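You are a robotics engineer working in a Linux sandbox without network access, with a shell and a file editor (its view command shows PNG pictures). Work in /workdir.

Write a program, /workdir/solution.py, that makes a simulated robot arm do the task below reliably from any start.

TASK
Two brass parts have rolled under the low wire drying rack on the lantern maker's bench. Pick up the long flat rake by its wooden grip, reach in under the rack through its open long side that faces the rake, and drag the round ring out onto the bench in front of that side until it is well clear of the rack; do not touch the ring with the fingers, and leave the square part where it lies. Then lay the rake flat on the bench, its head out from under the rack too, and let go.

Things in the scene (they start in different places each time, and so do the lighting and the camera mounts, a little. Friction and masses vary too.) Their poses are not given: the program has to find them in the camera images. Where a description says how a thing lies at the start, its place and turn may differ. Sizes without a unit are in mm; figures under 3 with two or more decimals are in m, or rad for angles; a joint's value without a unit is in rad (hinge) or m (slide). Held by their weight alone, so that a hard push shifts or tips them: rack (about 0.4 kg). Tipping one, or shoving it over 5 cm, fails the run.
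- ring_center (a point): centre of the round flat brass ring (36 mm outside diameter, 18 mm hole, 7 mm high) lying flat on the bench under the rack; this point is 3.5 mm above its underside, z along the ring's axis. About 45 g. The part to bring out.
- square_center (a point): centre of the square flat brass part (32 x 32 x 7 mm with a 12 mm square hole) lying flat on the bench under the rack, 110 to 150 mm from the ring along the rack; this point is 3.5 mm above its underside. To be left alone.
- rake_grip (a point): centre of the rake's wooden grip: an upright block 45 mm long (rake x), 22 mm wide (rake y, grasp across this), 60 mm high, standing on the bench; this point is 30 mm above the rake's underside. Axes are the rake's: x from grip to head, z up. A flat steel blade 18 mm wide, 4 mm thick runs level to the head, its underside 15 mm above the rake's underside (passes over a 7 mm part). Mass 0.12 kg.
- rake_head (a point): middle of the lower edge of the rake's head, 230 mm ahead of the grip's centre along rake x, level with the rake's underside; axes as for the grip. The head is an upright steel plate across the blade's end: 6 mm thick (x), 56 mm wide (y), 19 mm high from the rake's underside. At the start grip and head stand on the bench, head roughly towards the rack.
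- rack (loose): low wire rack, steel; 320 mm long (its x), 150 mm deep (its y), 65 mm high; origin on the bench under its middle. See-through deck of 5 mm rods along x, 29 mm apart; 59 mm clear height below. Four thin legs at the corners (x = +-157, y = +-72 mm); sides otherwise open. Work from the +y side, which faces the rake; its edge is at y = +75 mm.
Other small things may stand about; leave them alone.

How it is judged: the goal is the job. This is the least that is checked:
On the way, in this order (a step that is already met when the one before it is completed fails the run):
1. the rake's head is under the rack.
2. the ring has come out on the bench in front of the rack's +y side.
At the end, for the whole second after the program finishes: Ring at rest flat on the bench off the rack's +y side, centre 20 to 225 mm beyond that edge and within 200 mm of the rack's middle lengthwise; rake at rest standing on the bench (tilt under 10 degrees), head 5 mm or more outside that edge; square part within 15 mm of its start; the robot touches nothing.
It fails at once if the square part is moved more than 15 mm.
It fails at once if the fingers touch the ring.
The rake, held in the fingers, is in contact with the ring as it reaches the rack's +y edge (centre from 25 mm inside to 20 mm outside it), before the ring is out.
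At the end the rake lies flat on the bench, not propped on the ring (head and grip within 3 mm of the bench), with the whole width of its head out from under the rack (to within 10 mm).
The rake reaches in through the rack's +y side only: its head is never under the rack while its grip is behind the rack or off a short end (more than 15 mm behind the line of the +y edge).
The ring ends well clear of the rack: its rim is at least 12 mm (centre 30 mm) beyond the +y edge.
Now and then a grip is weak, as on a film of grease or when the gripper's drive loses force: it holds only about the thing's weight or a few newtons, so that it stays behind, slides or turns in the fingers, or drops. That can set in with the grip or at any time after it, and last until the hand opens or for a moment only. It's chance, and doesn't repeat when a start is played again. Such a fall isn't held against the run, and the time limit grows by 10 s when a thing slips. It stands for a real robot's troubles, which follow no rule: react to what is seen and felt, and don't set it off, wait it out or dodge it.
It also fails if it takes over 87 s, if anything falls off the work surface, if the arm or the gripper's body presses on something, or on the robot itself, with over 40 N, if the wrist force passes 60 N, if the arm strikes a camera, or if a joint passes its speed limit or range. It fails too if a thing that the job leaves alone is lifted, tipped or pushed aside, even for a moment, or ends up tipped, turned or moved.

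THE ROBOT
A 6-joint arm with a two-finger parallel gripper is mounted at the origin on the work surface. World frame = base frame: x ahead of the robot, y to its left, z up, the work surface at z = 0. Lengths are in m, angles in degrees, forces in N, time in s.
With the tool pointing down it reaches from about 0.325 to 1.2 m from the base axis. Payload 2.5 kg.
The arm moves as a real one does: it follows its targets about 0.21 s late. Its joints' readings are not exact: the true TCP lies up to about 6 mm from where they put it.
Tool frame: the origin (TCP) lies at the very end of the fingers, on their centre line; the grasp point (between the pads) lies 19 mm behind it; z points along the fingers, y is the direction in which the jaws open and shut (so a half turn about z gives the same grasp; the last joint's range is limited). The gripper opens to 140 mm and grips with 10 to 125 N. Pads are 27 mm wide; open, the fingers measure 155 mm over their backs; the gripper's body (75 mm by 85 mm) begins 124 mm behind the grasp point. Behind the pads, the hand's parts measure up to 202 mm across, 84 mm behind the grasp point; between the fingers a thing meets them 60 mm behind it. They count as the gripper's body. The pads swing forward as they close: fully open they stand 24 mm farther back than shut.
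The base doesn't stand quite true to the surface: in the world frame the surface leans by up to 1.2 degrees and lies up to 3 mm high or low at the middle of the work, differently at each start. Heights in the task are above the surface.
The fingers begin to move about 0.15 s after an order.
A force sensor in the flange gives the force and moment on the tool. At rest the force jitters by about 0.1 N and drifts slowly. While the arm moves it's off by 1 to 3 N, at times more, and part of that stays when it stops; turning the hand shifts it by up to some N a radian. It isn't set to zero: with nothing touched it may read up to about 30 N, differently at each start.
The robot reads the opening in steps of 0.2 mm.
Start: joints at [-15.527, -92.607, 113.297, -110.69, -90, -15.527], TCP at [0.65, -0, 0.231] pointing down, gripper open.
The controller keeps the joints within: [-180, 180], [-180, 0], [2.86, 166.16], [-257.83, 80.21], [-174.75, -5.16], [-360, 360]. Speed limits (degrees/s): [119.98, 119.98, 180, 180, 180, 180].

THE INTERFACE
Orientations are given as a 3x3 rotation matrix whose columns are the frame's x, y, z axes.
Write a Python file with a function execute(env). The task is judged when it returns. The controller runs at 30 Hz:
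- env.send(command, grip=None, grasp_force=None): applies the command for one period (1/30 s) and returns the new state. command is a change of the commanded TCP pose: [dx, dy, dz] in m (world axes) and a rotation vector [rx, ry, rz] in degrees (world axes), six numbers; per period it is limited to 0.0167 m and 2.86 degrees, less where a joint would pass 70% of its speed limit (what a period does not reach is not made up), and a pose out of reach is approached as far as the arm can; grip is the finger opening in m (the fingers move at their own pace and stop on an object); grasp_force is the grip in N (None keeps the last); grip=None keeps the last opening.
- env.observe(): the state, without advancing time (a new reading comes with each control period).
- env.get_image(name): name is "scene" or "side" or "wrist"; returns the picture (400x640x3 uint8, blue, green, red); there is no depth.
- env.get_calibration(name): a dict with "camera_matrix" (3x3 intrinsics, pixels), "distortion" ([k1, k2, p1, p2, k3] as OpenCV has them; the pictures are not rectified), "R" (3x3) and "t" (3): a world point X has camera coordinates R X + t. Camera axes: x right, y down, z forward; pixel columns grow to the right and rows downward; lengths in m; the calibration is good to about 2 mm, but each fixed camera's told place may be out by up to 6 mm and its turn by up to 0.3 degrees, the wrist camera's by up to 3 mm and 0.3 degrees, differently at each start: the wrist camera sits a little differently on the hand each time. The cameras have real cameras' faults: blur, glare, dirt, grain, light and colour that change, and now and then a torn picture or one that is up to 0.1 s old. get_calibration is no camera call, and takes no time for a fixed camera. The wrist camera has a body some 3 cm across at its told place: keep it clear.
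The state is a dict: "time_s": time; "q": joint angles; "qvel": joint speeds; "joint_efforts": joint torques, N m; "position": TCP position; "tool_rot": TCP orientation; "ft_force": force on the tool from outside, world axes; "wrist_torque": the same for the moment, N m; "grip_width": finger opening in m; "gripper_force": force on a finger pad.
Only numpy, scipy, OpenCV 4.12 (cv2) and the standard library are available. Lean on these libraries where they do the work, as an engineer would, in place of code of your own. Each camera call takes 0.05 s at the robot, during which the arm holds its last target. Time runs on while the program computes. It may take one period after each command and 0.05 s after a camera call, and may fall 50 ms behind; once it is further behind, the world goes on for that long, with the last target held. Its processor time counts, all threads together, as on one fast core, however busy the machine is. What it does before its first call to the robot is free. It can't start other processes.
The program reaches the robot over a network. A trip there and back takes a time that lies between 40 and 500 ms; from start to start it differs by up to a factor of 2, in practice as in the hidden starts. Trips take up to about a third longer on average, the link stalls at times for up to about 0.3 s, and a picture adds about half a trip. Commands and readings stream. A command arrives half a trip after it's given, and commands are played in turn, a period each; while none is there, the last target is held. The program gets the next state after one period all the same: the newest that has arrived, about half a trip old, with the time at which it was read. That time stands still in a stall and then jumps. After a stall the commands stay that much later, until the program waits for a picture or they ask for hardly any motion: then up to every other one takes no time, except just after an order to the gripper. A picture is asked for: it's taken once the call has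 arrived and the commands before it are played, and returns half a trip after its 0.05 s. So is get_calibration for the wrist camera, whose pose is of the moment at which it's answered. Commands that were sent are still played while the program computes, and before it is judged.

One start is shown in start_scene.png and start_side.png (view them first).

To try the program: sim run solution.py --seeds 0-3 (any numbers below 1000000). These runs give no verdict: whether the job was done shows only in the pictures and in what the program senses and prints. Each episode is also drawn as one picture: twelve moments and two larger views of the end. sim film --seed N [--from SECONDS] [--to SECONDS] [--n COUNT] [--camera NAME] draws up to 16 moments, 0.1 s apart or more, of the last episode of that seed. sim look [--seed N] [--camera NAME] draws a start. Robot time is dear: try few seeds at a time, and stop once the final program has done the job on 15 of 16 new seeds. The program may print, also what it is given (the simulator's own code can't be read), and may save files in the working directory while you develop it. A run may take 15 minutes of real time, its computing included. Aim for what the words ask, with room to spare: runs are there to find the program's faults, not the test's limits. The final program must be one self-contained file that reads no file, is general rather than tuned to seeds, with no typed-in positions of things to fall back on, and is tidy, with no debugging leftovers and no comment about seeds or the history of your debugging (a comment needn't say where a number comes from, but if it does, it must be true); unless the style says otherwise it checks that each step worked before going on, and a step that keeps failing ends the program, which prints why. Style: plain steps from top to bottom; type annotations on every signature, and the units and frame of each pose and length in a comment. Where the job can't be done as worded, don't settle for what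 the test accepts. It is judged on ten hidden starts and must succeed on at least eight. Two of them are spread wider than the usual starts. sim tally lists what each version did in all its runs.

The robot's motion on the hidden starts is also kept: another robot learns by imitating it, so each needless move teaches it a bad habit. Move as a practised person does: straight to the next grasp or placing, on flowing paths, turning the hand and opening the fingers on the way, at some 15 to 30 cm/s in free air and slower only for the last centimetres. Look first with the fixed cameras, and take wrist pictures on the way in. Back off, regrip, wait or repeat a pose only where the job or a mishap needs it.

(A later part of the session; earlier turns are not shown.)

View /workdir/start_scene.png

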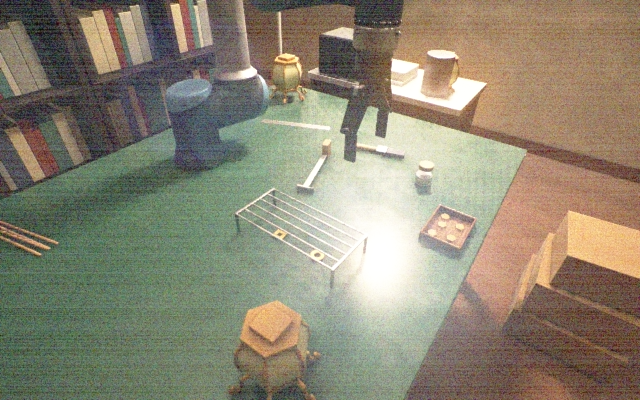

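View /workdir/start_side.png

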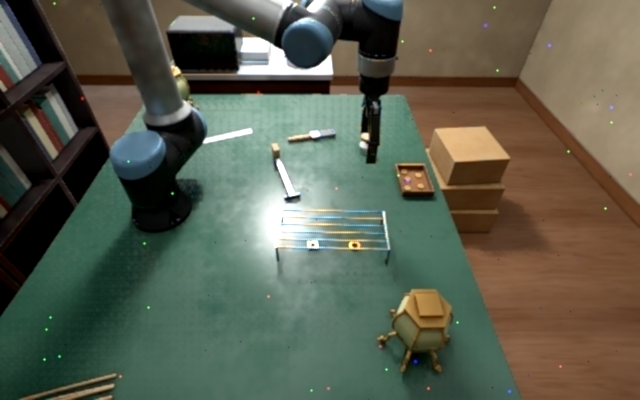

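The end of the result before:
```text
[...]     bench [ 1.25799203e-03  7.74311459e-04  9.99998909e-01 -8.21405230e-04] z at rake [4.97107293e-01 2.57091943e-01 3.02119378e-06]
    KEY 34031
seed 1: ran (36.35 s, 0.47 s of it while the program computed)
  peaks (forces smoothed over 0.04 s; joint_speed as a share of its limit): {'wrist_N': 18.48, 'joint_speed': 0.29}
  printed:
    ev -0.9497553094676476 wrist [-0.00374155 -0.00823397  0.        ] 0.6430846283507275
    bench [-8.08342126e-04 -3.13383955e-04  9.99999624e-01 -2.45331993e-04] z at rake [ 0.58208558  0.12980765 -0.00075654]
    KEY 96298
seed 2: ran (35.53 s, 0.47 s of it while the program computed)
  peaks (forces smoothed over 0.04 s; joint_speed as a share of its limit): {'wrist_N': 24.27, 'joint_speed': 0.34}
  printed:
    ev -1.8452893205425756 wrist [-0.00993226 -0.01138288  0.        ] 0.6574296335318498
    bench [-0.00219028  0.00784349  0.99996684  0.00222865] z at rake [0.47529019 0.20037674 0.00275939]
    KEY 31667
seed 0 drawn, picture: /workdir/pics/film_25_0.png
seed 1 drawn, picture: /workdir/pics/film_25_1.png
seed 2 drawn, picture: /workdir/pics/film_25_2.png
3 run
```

```bash
cd /workdir; python3 -c "import matplotlib" ; cat > dev/plot.py <<'E'
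import pickle,sys,numpy as np,cv2
def panel(t,Y,title,marks,W=1900,H=170):
    im=np.full((H,W,3),255,np.uint8); Y=np.array(Y).reshape(len(t),-1); lo,hi=Y.min(),Y.max()+1e-9
    X=(t-t[0])/(t[-1]-t[0])*(W-1)
    for n,i in marks:
        if i<len(X): cv2.line(im,(int(X[i]),0),(int(X[i]),H),(200,200,200)); cv2.putText(im,n,(int(X[i]),H-4),0,.4,(90,90,90))
    for k,c in zip(range(Y.shape[1]),[(0,0,255),(0,150,0),(255,0,0)]):
        cv2.polylines(im,[np.c_[X,(H-5)-(Y[:,k]-lo)/(hi-lo)*(H-10)].astype(np.int32)],False,c,1,cv2.LINE_AA)
    cv2.putText(im,'%s [%.3f, %.3f] t %.1f-%.1f'%(title,lo,hi,t[0],t[-1]),(5,14),0,.5,(0,0,0)); cv2.line(im,(0,H-1),(W,H-1),(0,0,0)); return im
rows=[]
for f in sys.argv[1:]:
    d=pickle.load(open(f'data/{f}.pkl','rb')); S=[l[2] for l in d['log']]; g=lambda k:np.array([s[k] for s in S])
    t=g('time_s'); R=g('tool_rot'); m=d['marks']
    F=np.einsum('nij,ni->nj',R,g('ft_force')); M=np.einsum('nij,ni->nj',R,g('wrist_torque'))
    rows+=[panel(t,np.minimum(g('position')[:,2],.06),f+' z',m,H=90),panel(t,np.clip(F-F[0],-8,8),'Ftool',m),panel(t,np.clip(M-M[0],-.8,.8),'Mtool',m,H=260),panel(t,np.c_[g('gripper_force'),g('grip_width')*1000],'grip',m,H=90)]
cv2.imwrite('pics/p.png',np.vstack(rows))
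E
python3 dev/plot.py e0 e1 e2
```

View /workdir/pics/p.png

View /workdir/pics/film_25_0.png

```text
Traceback (most recent call last):
  File "<string>", line 1, in <module>
    import matplotlib
ModuleNotFoundError: No module named 'matplotlib'
```

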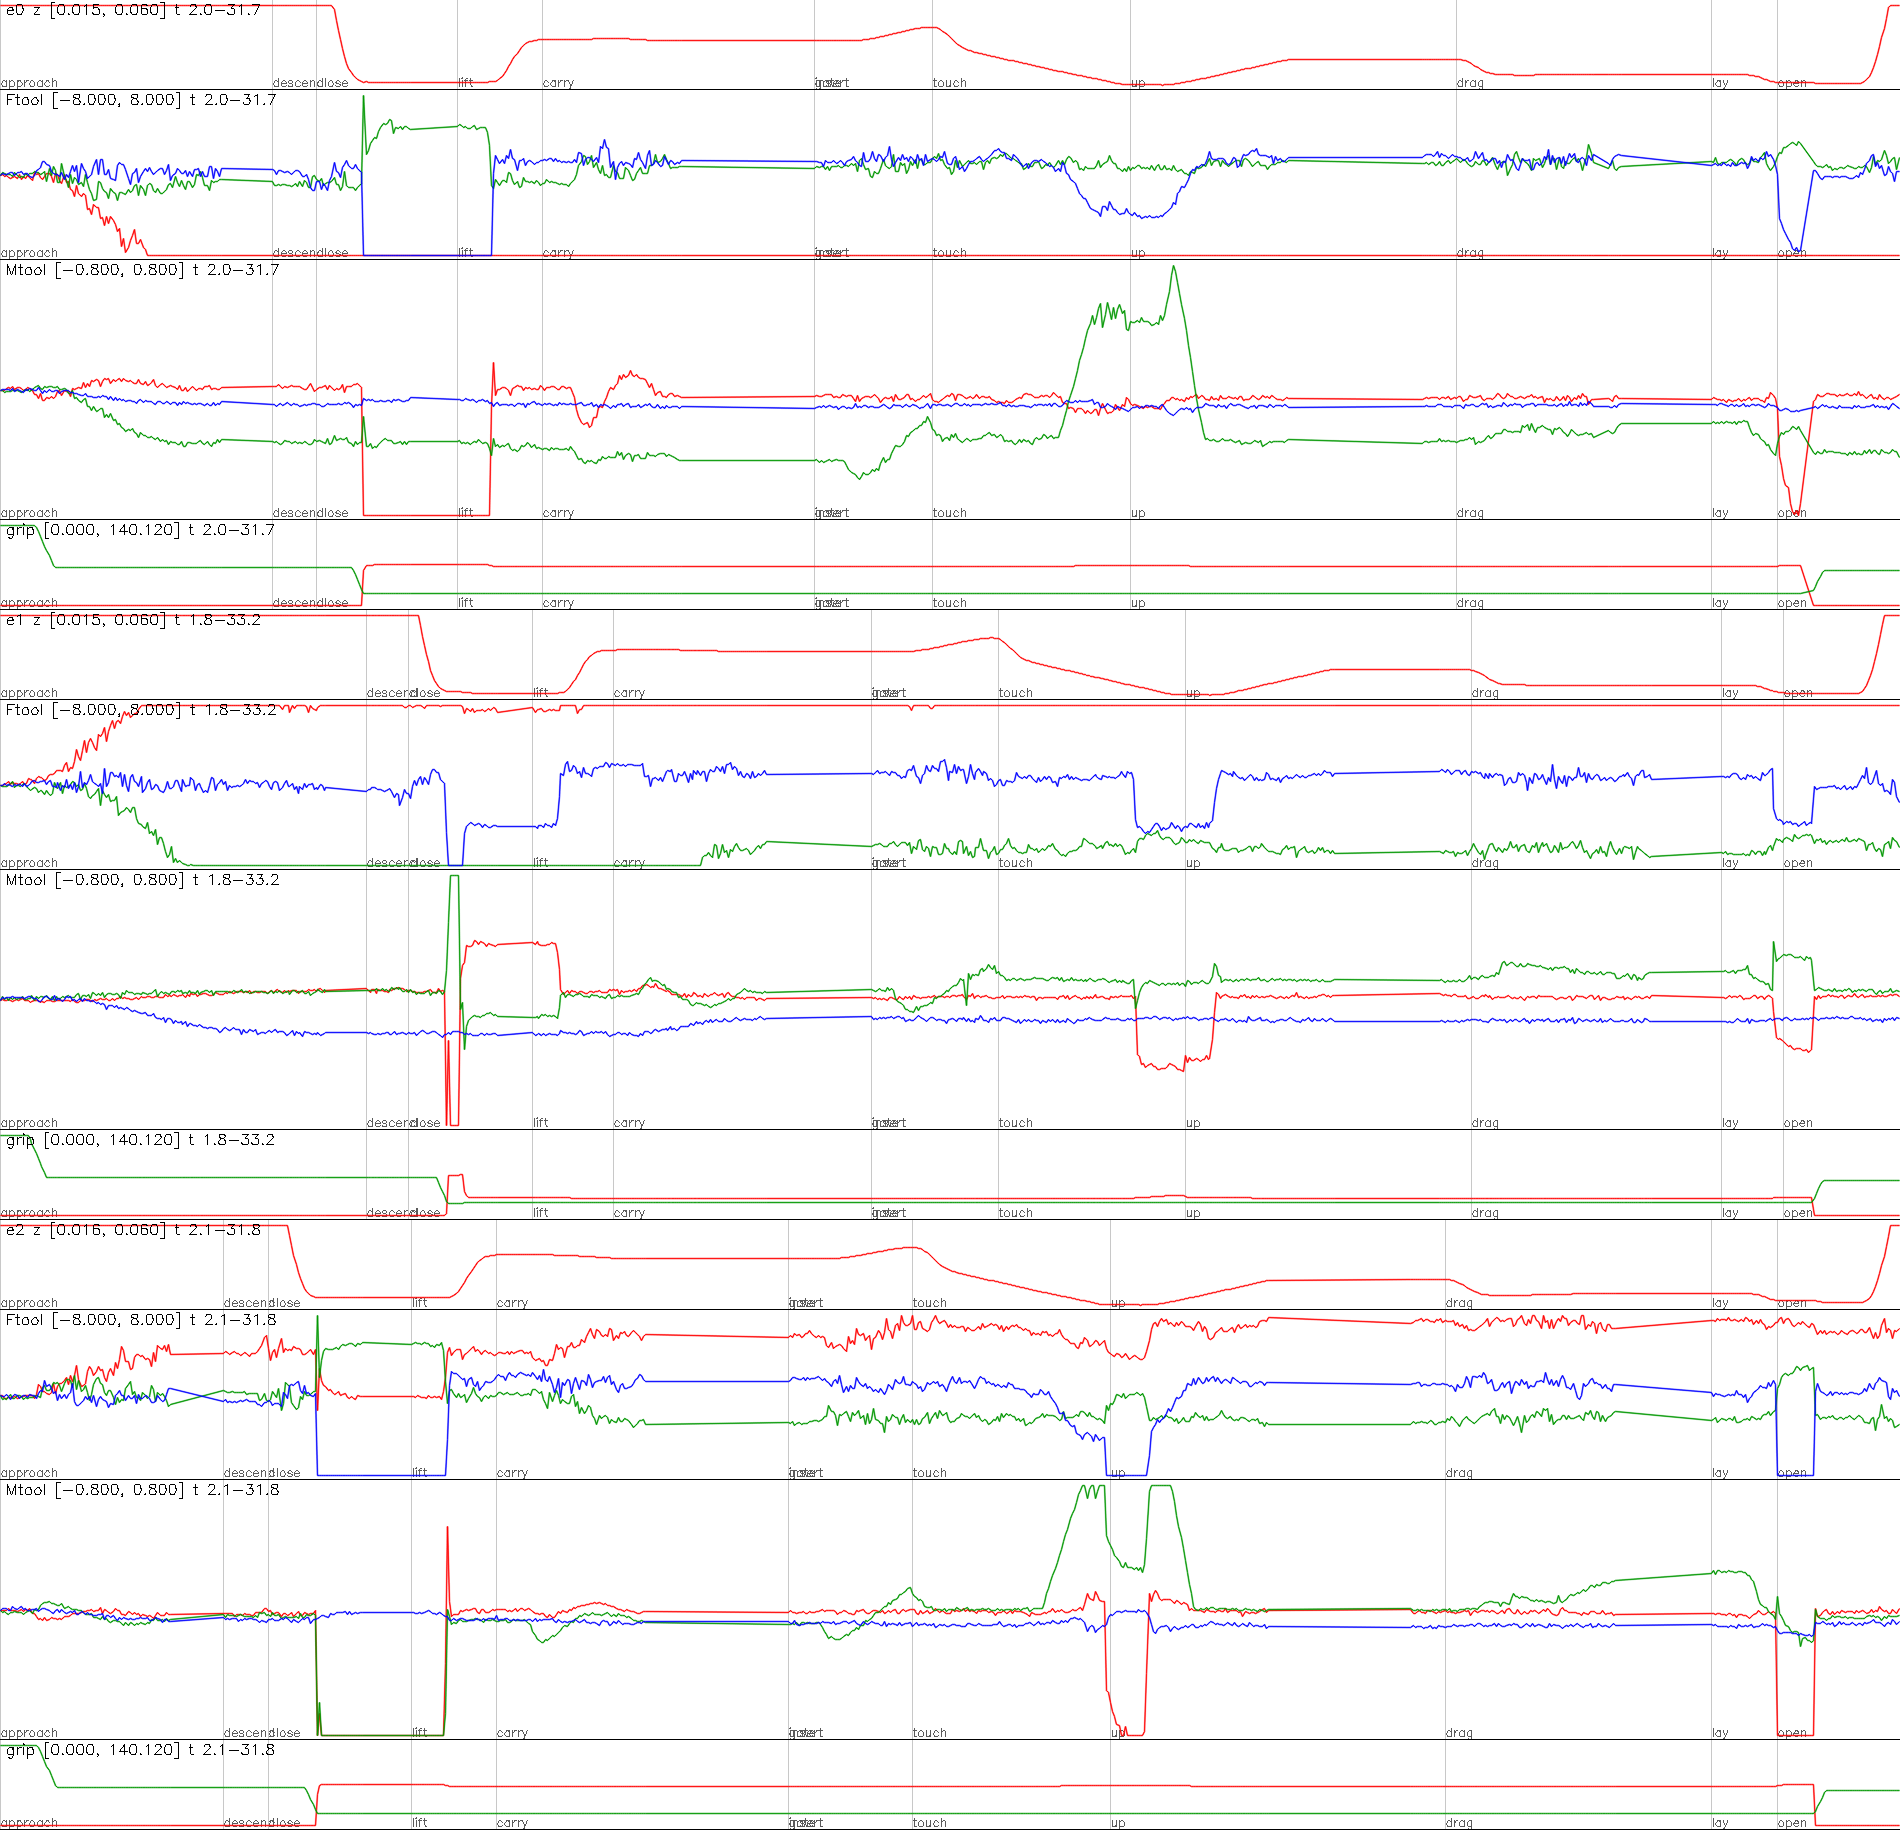

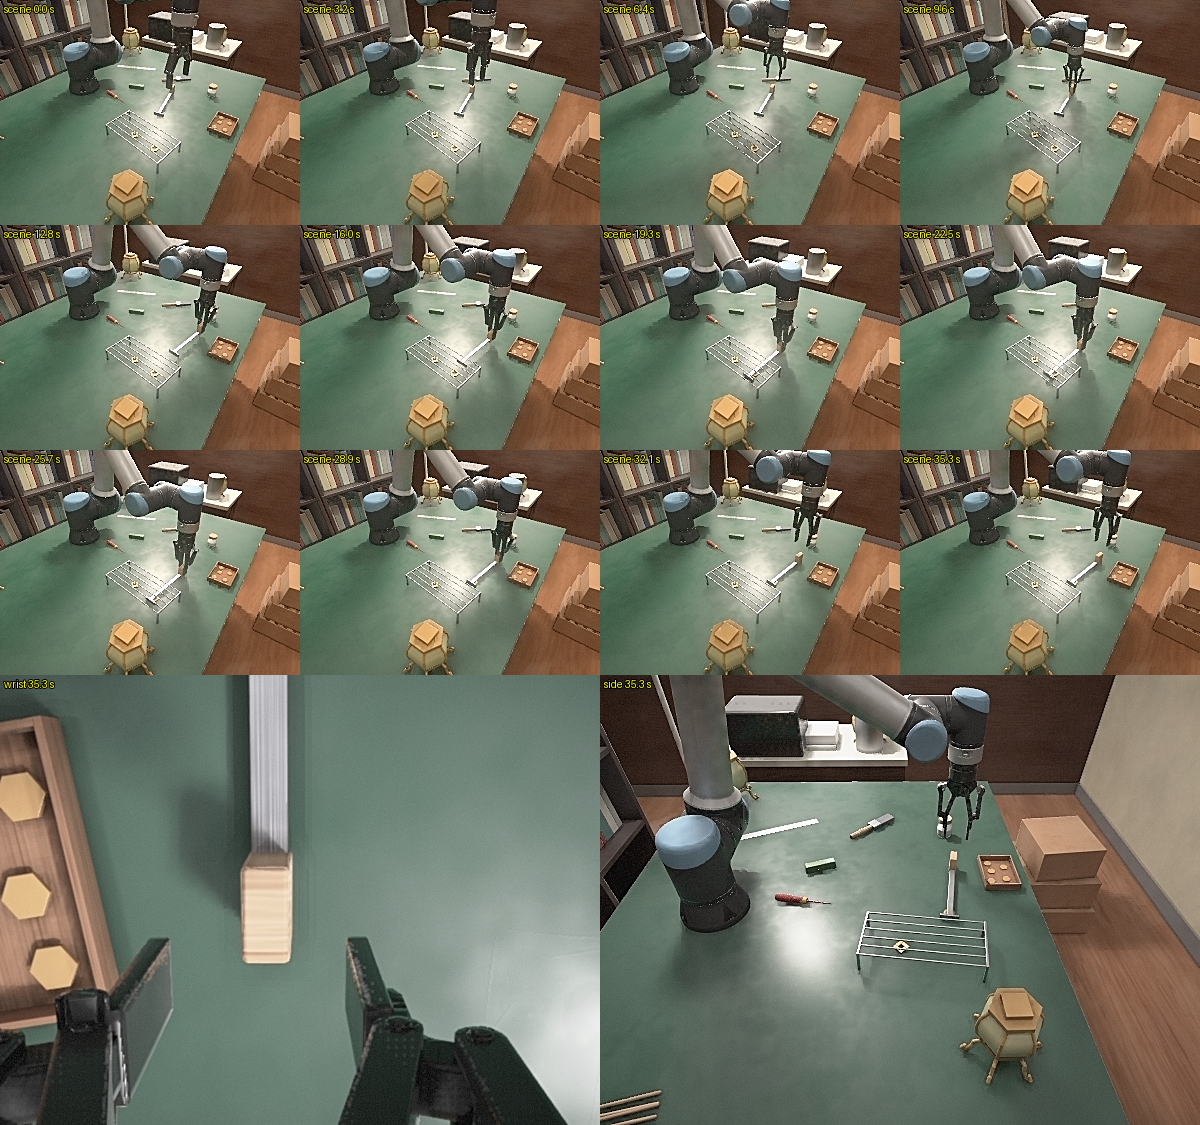

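```bash
cd /workdir; cat > dev/show.py <<'E'
import pickle,sys,numpy as np,cv2
rows=[]
for f in sys.argv[1:]:
    d=pickle.load(open(f'data/{f}.pkl','rb')); row=[]
    w=[cv2.resize(im,(400,250)) for n,im,st,_ in d['pics'] if n=='wrist']
    rows.append(np.hstack(w))
    for cam in ['scene','side']:
        c=d['cal'][cam]; row=[]
        for n,im,st,_ in d['pics']:
            if n==cam:
                T=d['extra']['things']; P=(T['ring']@[0,0,0,1])[:3]+[0,0.13,0]
                o=cv2.projectPoints(P[None],cv2.Rodrigues(c['R'])[0],c['t'],c['camera_matrix'],c['distortion'])[0].ravel()
                row.append(cv2.resize(cv2.getRectSubPix(im,(128,96),tuple(o.round().tolist())),(400,300),interpolation=cv2.INTER_CUBIC))
        rows.append(np.hstack(row))
cv2.imwrite('pics/p.png',np.vstack(rows))
E
python3 dev/show.py e1 e2; python3 - <<'E'
import pickle,numpy as np
np.set_printoptions(precision=3,suppress=True,linewidth=200)
for f in ['e1','e2']:
    d=pickle.load(open(f'data/{f}.pkl','rb')); m=dict(d['marks'])
    for c,g,s in d['log'][m['close']+10:m['close']+45:2]: print(f,'%.2f %.1f %.1f'%(s['time_s'],s['gripper_force'],s['grip_width']*1000),s['ft_force'],s['position'])
E
```

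View /workdir/pics/p.png

```text
e1 8.84 0.0 65.0 [-5.28  -8.496 -5.234] [0.583 0.129 0.034]
e1 8.92 0.0 65.0 [-7.073 -7.395 -6.716] [0.582 0.13  0.025]
e1 8.97 0.0 65.0 [-6.415 -7.346 -6.4  ] [0.582 0.13  0.021]
e1 9.05 0.0 48.9 [-5.133 -7.747 -5.731] [0.582 0.13  0.018]
e1 9.11 0.0 34.2 [-5.835 -8.764 -5.352] [0.582 0.13  0.017]
e1 9.18 68.7 20.3 [-5.972 -8.25   5.322] [0.582 0.13  0.016]
e1 9.25 69.5 20.3 [-8.844 -8.399 11.969] [0.583 0.13  0.016]
e1 9.32 69.7 20.3 [-9.753 -8.205 13.108] [0.583 0.13  0.016]
e1 9.38 70.2 20.1 [-5.698 -8.245  4.116] [0.583 0.13  0.016]
e1 9.45 40.8 21.1 [-4.753 -7.215 -0.306] [0.583 0.13  0.016]
e1 9.52 31.2 21.3 [-4.682 -7.728 -1.259] [0.583 0.13  0.016]
e1 9.58 30.5 21.3 [-4.855 -7.71  -1.367] [0.583 0.13  0.016]
e1 9.65 30.5 21.3 [-4.482 -7.786 -1.277] [0.583 0.13  0.016]
e1 9.72 30.5 21.3 [-4.336 -7.805 -1.222] [0.583 0.13  0.016]
e1 9.78 30.5 21.3 [-4.389 -7.727 -1.274] [0.583 0.13  0.016]
e1 9.85 30.5 21.3 [-4.912 -7.613 -0.988] [0.583 0.13  0.016]
e1 9.92 30.5 21.3 [-4.775 -7.947 -1.14 ] [0.583 0.13  0.016]
e1 9.98 30.5 21.3 [-4.612 -7.444 -1.05 ] [0.583 0.13  0.016]
e2 6.67 0.0 65.0 [ -2.52   -6.237 -18.568] [0.478 0.2   0.054]
e2 6.73 0.0 65.0 [ -0.779  -5.534 -18.527] [0.477 0.2   0.043]
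e2 6.80 0.0 65.0 [ -0.693  -5.318 -18.892] [0.476 0.2   0.034]
e2 6.87 0.0 65.0 [ -1.713  -5.148 -17.737] [0.476 0.2   0.027]
e2 6.93 0.0 61.0 [ -2.025  -5.471 -17.755] [0.475 0.2   0.023]
e2 7.00 0.0 44.6 [ -1.774  -5.892 -17.517] [0.475 0.2   0.021]
e2 7.07 0.0 28.0 [ -2.136  -6.022 -17.709] [0.475 0.2   0.02 ]
e2 7.13 69.6 20.1 [-4.221 -5.211 -4.575] [0.476 0.2   0.02 ]
e2 7.20 70.2 20.1 [-7.342 -5.193  2.579] [0.476 0.2   0.02 ]
e2 7.27 70.3 20.1 [-7.801 -4.891  4.012] [0.476 0.2   0.02 ]
e2 7.33 70.4 20.1 [-7.907 -4.774  4.362] [0.476 0.2   0.02 ]
e2 7.40 70.5 20.1 [-8.068 -4.756  5.078] [0.476 0.2   0.02 ]
e2 7.47 70.6 20.1 [-8.265 -4.615  5.599] [0.477 0.2   0.02 ]
e2 7.53 70.6 20.1 [-8.235 -4.887  6.058] [0.477 0.2   0.02 ]
e2 7.60 70.7 20.1 [-8.712 -4.542  6.075] [0.477 0.2   0.02 ]
e2 7.67 70.7 20.1 [-8.637 -4.552  6.204] [0.477 0.2   0.02 ]
e2 7.73 70.7 20.1 [-8.534 -4.768  6.166] [0.477 0.2   0.02 ]
e2 7.80 70.7 20.1 [-8.684 -4.756  6.2  ] [0.477 0.2   0.02 ]
```

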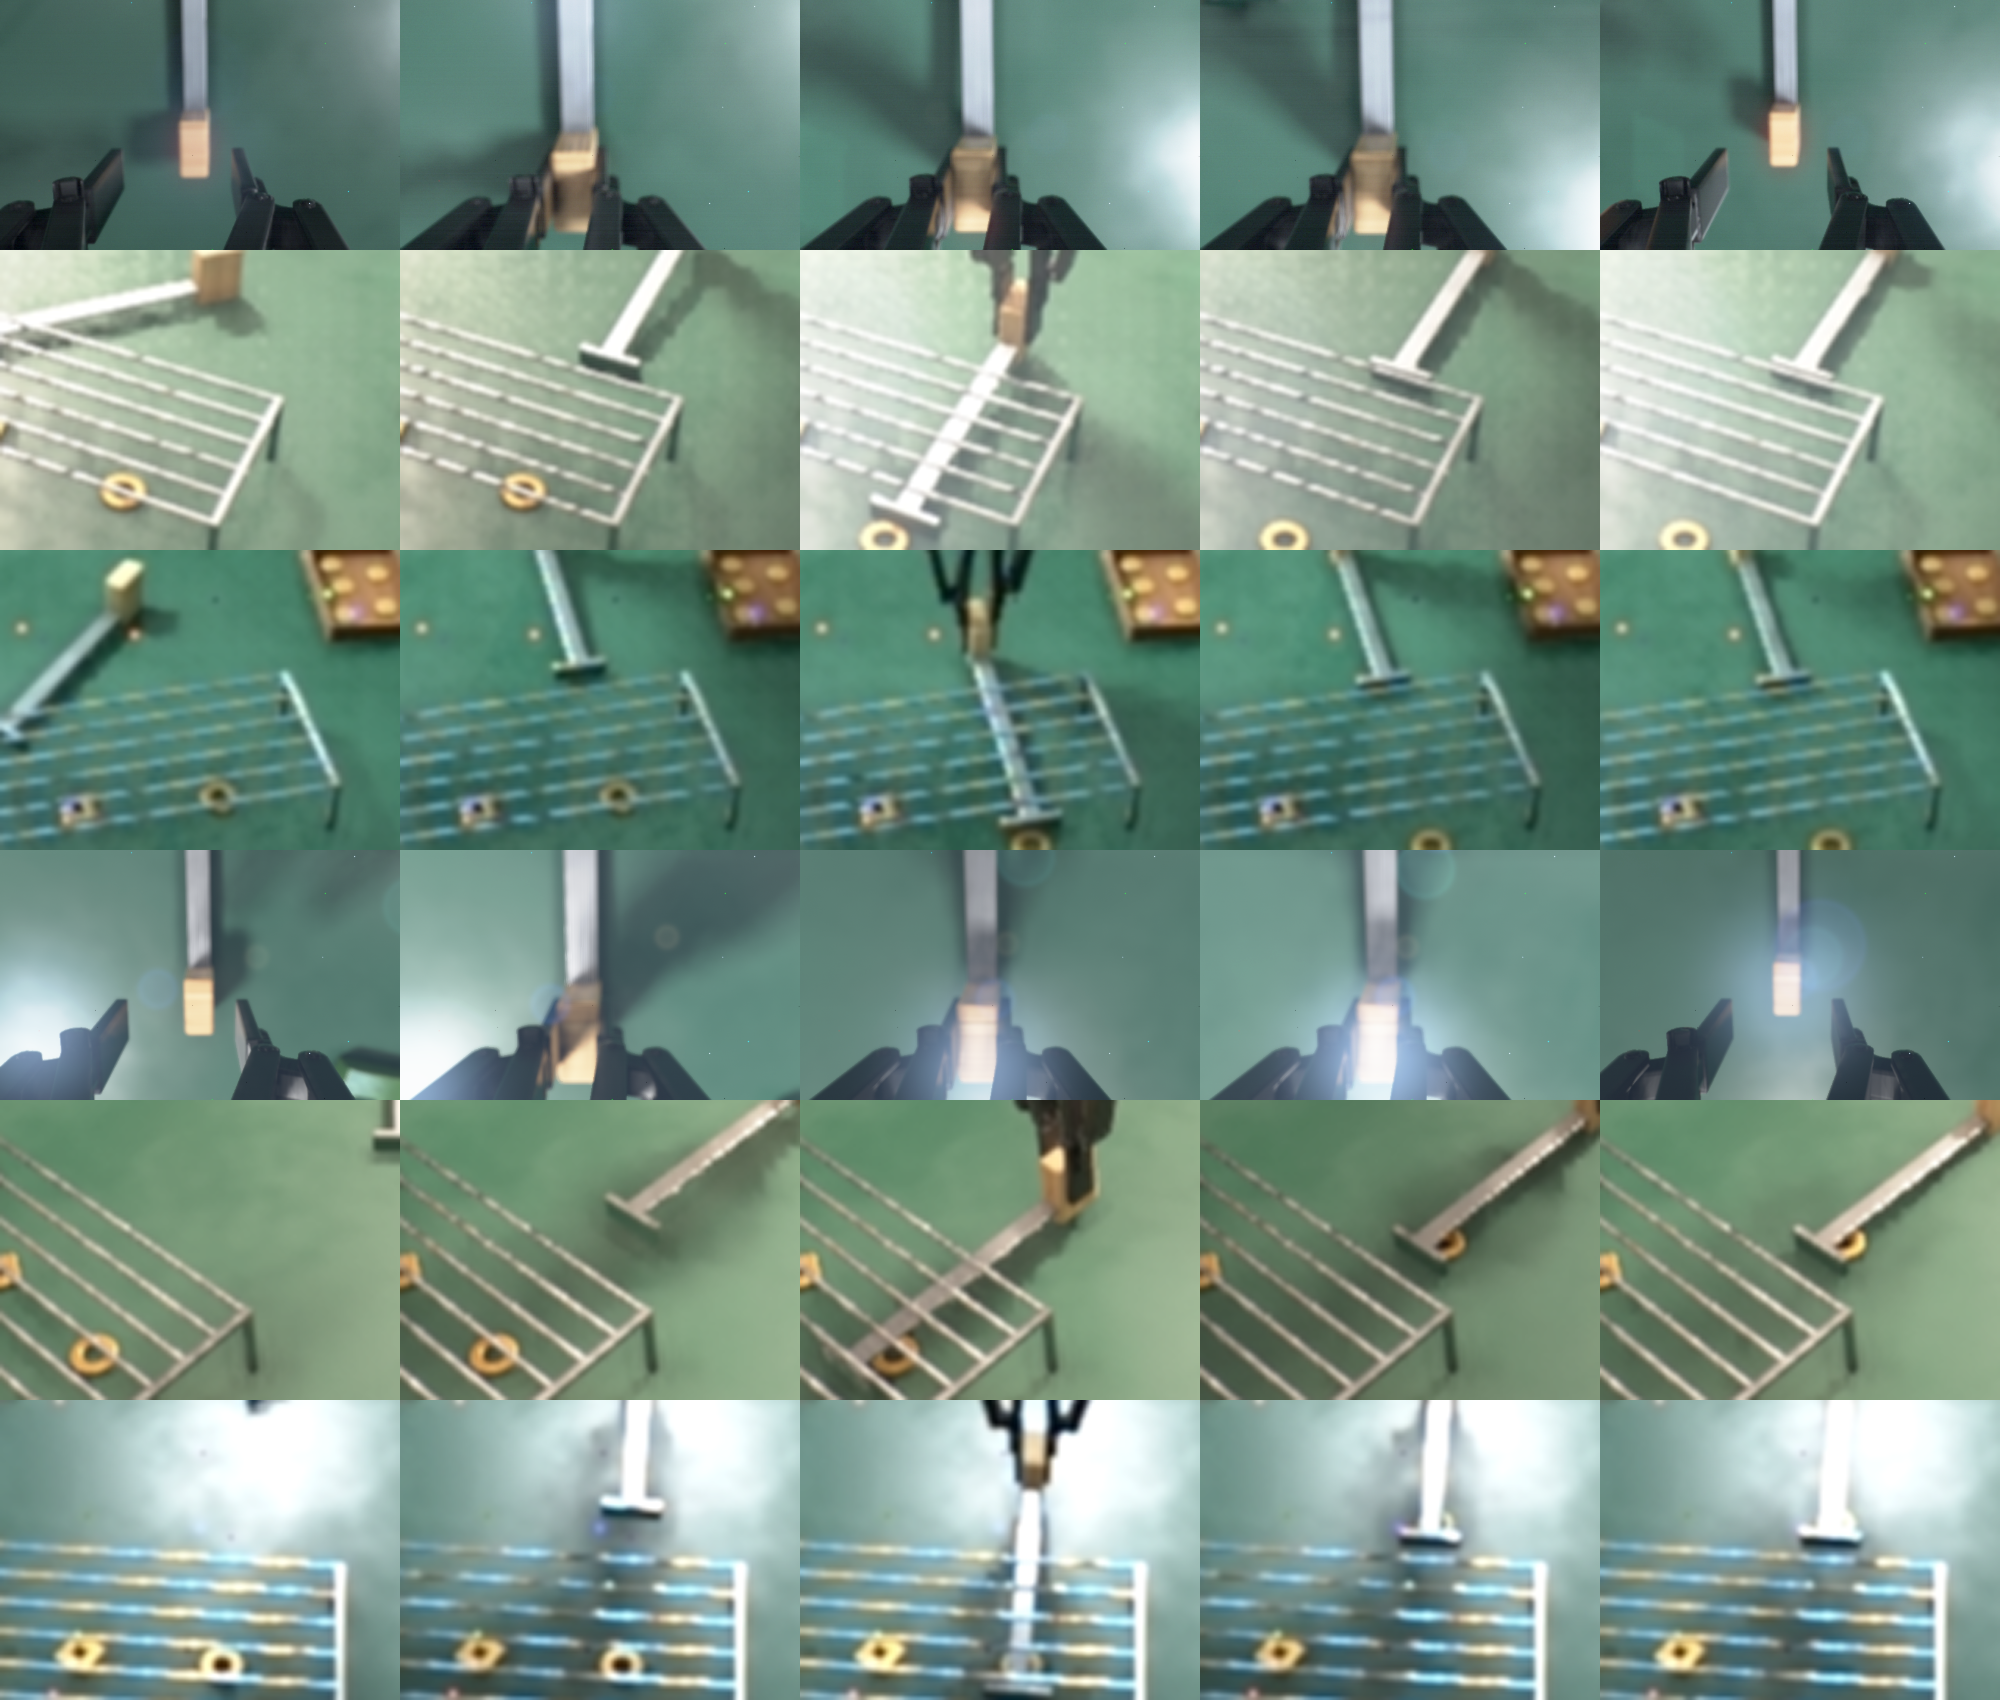

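```bash
cd /workdir; cat > dev/t3.py <<'E'
import sys,time,pickle
exec(open('dev/vis.py').read()+open('dev/mid.py').read())
cv2.setNumThreads(1)
np.set_printoptions(precision=1,suppress=True,linewidth=200)
HOLD = rigid(np.diag([1.0, -1.0, -1.0]), np.array([0.0, 0.0, 0.016]))
for f in ['e0','e1','e2']:
    d=pickle.load(open(f'data/{f}.pkl','rb')); S=Survey(); S.bench=d['extra']['bench']; S.errors=d['extra']['errors']
    tool=lambda s:rigid(s['tool_rot'],s['position'])
    he=rigid(d['cal']['wrist']['R'],d['cal']['wrist']['t'])@tool(d['pics'][0][2])
    def view(i):
        n,im,st,_=d['pics'][i]; c=dict(d['cal'][n])
        if n=='wrist': e=he@inv(tool(st)); c['R'],c['t']=e[:3,:3],e[:3,3]
        return S.correct(make_view(n,im,c))
    for ids in [(3,),(6,),(9,),(4,),(5,),(4,5),(7,),(8,),(7,8),(10,11)]:
        near=inv(S.bench)@tool(d['pics'][ids[0]][2])@inv(HOLD)
        sc=[rake_scorer(view(i),near) for i in ids]
        P=lambda p: near@pose((p[0],p[1],p[2]),0,np.arcsin((p[2]-p[3])/HEAD_X))
        t=time.process_time()
        b,v=maximise(lambda p:sum(s(P(p)) for s in sc)/len(sc),(.012,.005,.03,.035),30)
        print(f,[d['pics'][i][0] for i in ids],ids,b*1000,'%.2f %.2f  t %.2f'%(v,sum(s(near[None]) for s in sc)[0]/len(sc),time.process_time()-t))
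E
OMP_NUM_THREADS=1 python3 dev/t3.py; python3 dev/show.py e0
```

View /workdir/pics/p.png

```text
e0 ['wrist'] (3,) [ -4.8  -0.8  -1.4 -19.5] 0.62 0.59  t 0.03
e0 ['wrist'] (6,) [ 0.4 -2.2  3.4 -5. ] 0.59 0.49  t 0.02
e0 ['wrist'] (9,) [ 3.2 -1.2 -9.6 34.6] 0.60 0.53  t 0.02
e0 ['scene'] (4,) [ 4.9  4.9 19.8  4.8] 0.45 0.37  t 0.02
e0 ['side'] (5,) [-10.5  -2.6  -0.  -12.3] 0.60 0.52  t 0.02
e0 ['scene', 'side'] (4, 5) [-6.8 -2.8  3.7 -8.5] 0.51 0.44  t 0.04
e0 ['scene'] (7,) [ 6.1  5.  16.8  8. ] 0.36 0.30  t 0.02
e0 ['side'] (8,) [-11.2  -2.2  -5.5 -24.8] 0.62 0.52  t 0.02
e0 ['scene', 'side'] (7, 8) [-12.   -2.2   5.7 -26.5] 0.47 0.41  t 0.04
e0 ['scene', 'side'] (10, 11) [-3.9 -3.1  2.  -3.8] 0.53 0.47  t 0.04
e1 ['wrist'] (3,) [  9.8   2.  -20.9  35. ] 0.58 0.52  t 0.02
e1 ['wrist'] (6,) [ -8.8   2.8 -21.3 -18.8] 0.56 0.50  t 0.02
e1 ['wrist'] (9,) [ -5.7   3.1 -19.7  -1.9] 0.56 0.52  t 0.02
e1 ['scene'] (4,) [ -9.3   0.9  -2.1 -31.8] 0.64 0.35  t 0.02
e1 ['side'] (5,) [ 11.4   0.4  -0.9 -13.4] 0.60 0.51  t 0.02
e1 ['scene', 'side'] (4, 5) [ -3.    2.3  -1.8 -26.9] 0.61 0.43  t 0.03
e1 ['scene'] (7,) [5.4 4.7 5.6 0.8] 0.59 0.44  t 0.02
e1 ['side'] (8,) [ 9.9 -1.9 12.8  9.6] 0.56 0.51  t 0.02
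e1 ['scene', 'side'] (7, 8) [-2.4  1.5  0.2 -8.3] 0.57 0.48  t 0.04
e1 ['scene', 'side'] (10, 11) [-0.7  2.1 -1.1  6.5] 0.58 0.54  t 0.03
e2 ['wrist'] (3,) [-1.4  0.8 -3.5 -6.9] 0.57 0.55  t 0.02
e2 ['wrist'] (6,) [-12.    1.5 -21.6 -32.7] 0.52 0.41  t 0.02
e2 ['wrist'] (9,) [-11.3   1.3 -19.3 -32.7] 0.51 0.42  t 0.02
e2 ['scene'] (4,) [-2.7 -4.9  0.7 -1.3] 0.54 0.42  t 0.02
e2 ['side'] (5,) [-11.2  -1.7  10.8 -15.9] 0.60 0.55  t 0.02
e2 ['scene', 'side'] (4, 5) [ 4.3 -0.1  7.4  3.2] 0.55 0.48  t 0.03
e2 ['scene'] (7,) [-7.7 -4.6  1.3  3.3] 0.49 0.29  t 0.02
e2 ['side'] (8,) [-11.1  -1.5 -12.8   1.2] 0.65 0.60  t 0.02
e2 ['scene', 'side'] (7, 8) [-9.1 -1.7  4.9  6.2] 0.56 0.45  t 0.03
e2 ['scene', 'side'] (10, 11) [ 5.2 -1.   3.7  6.5] 0.57 0.50  t 0.03
```

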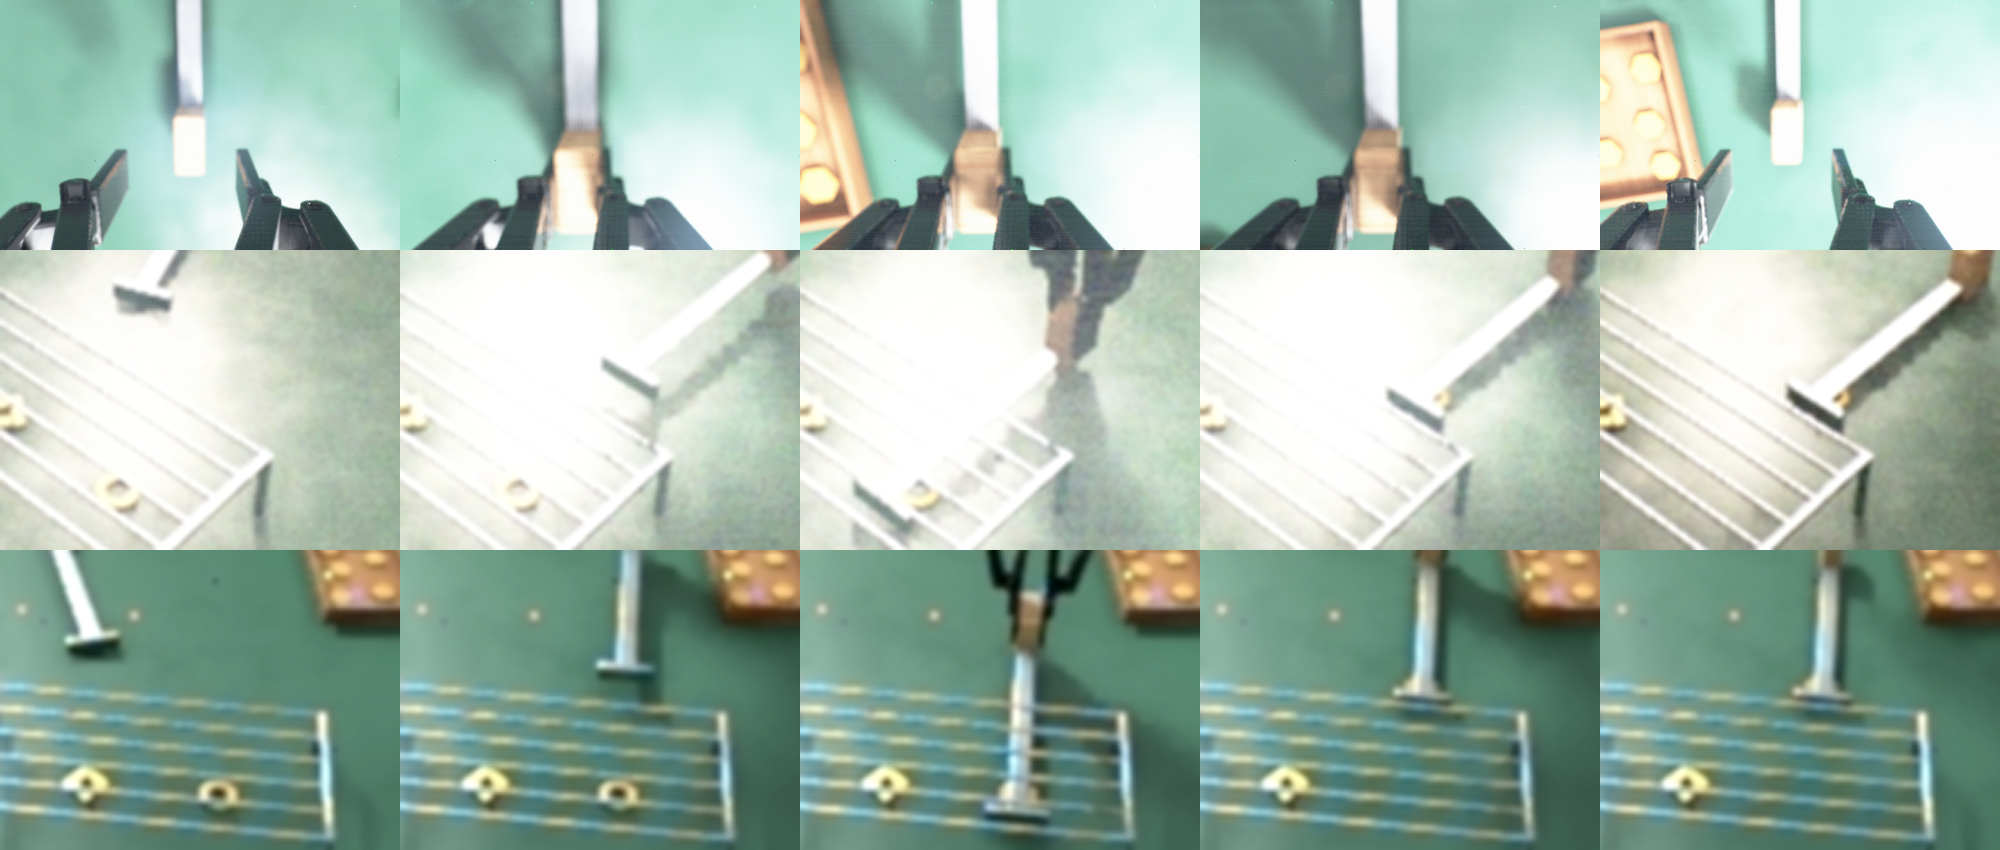

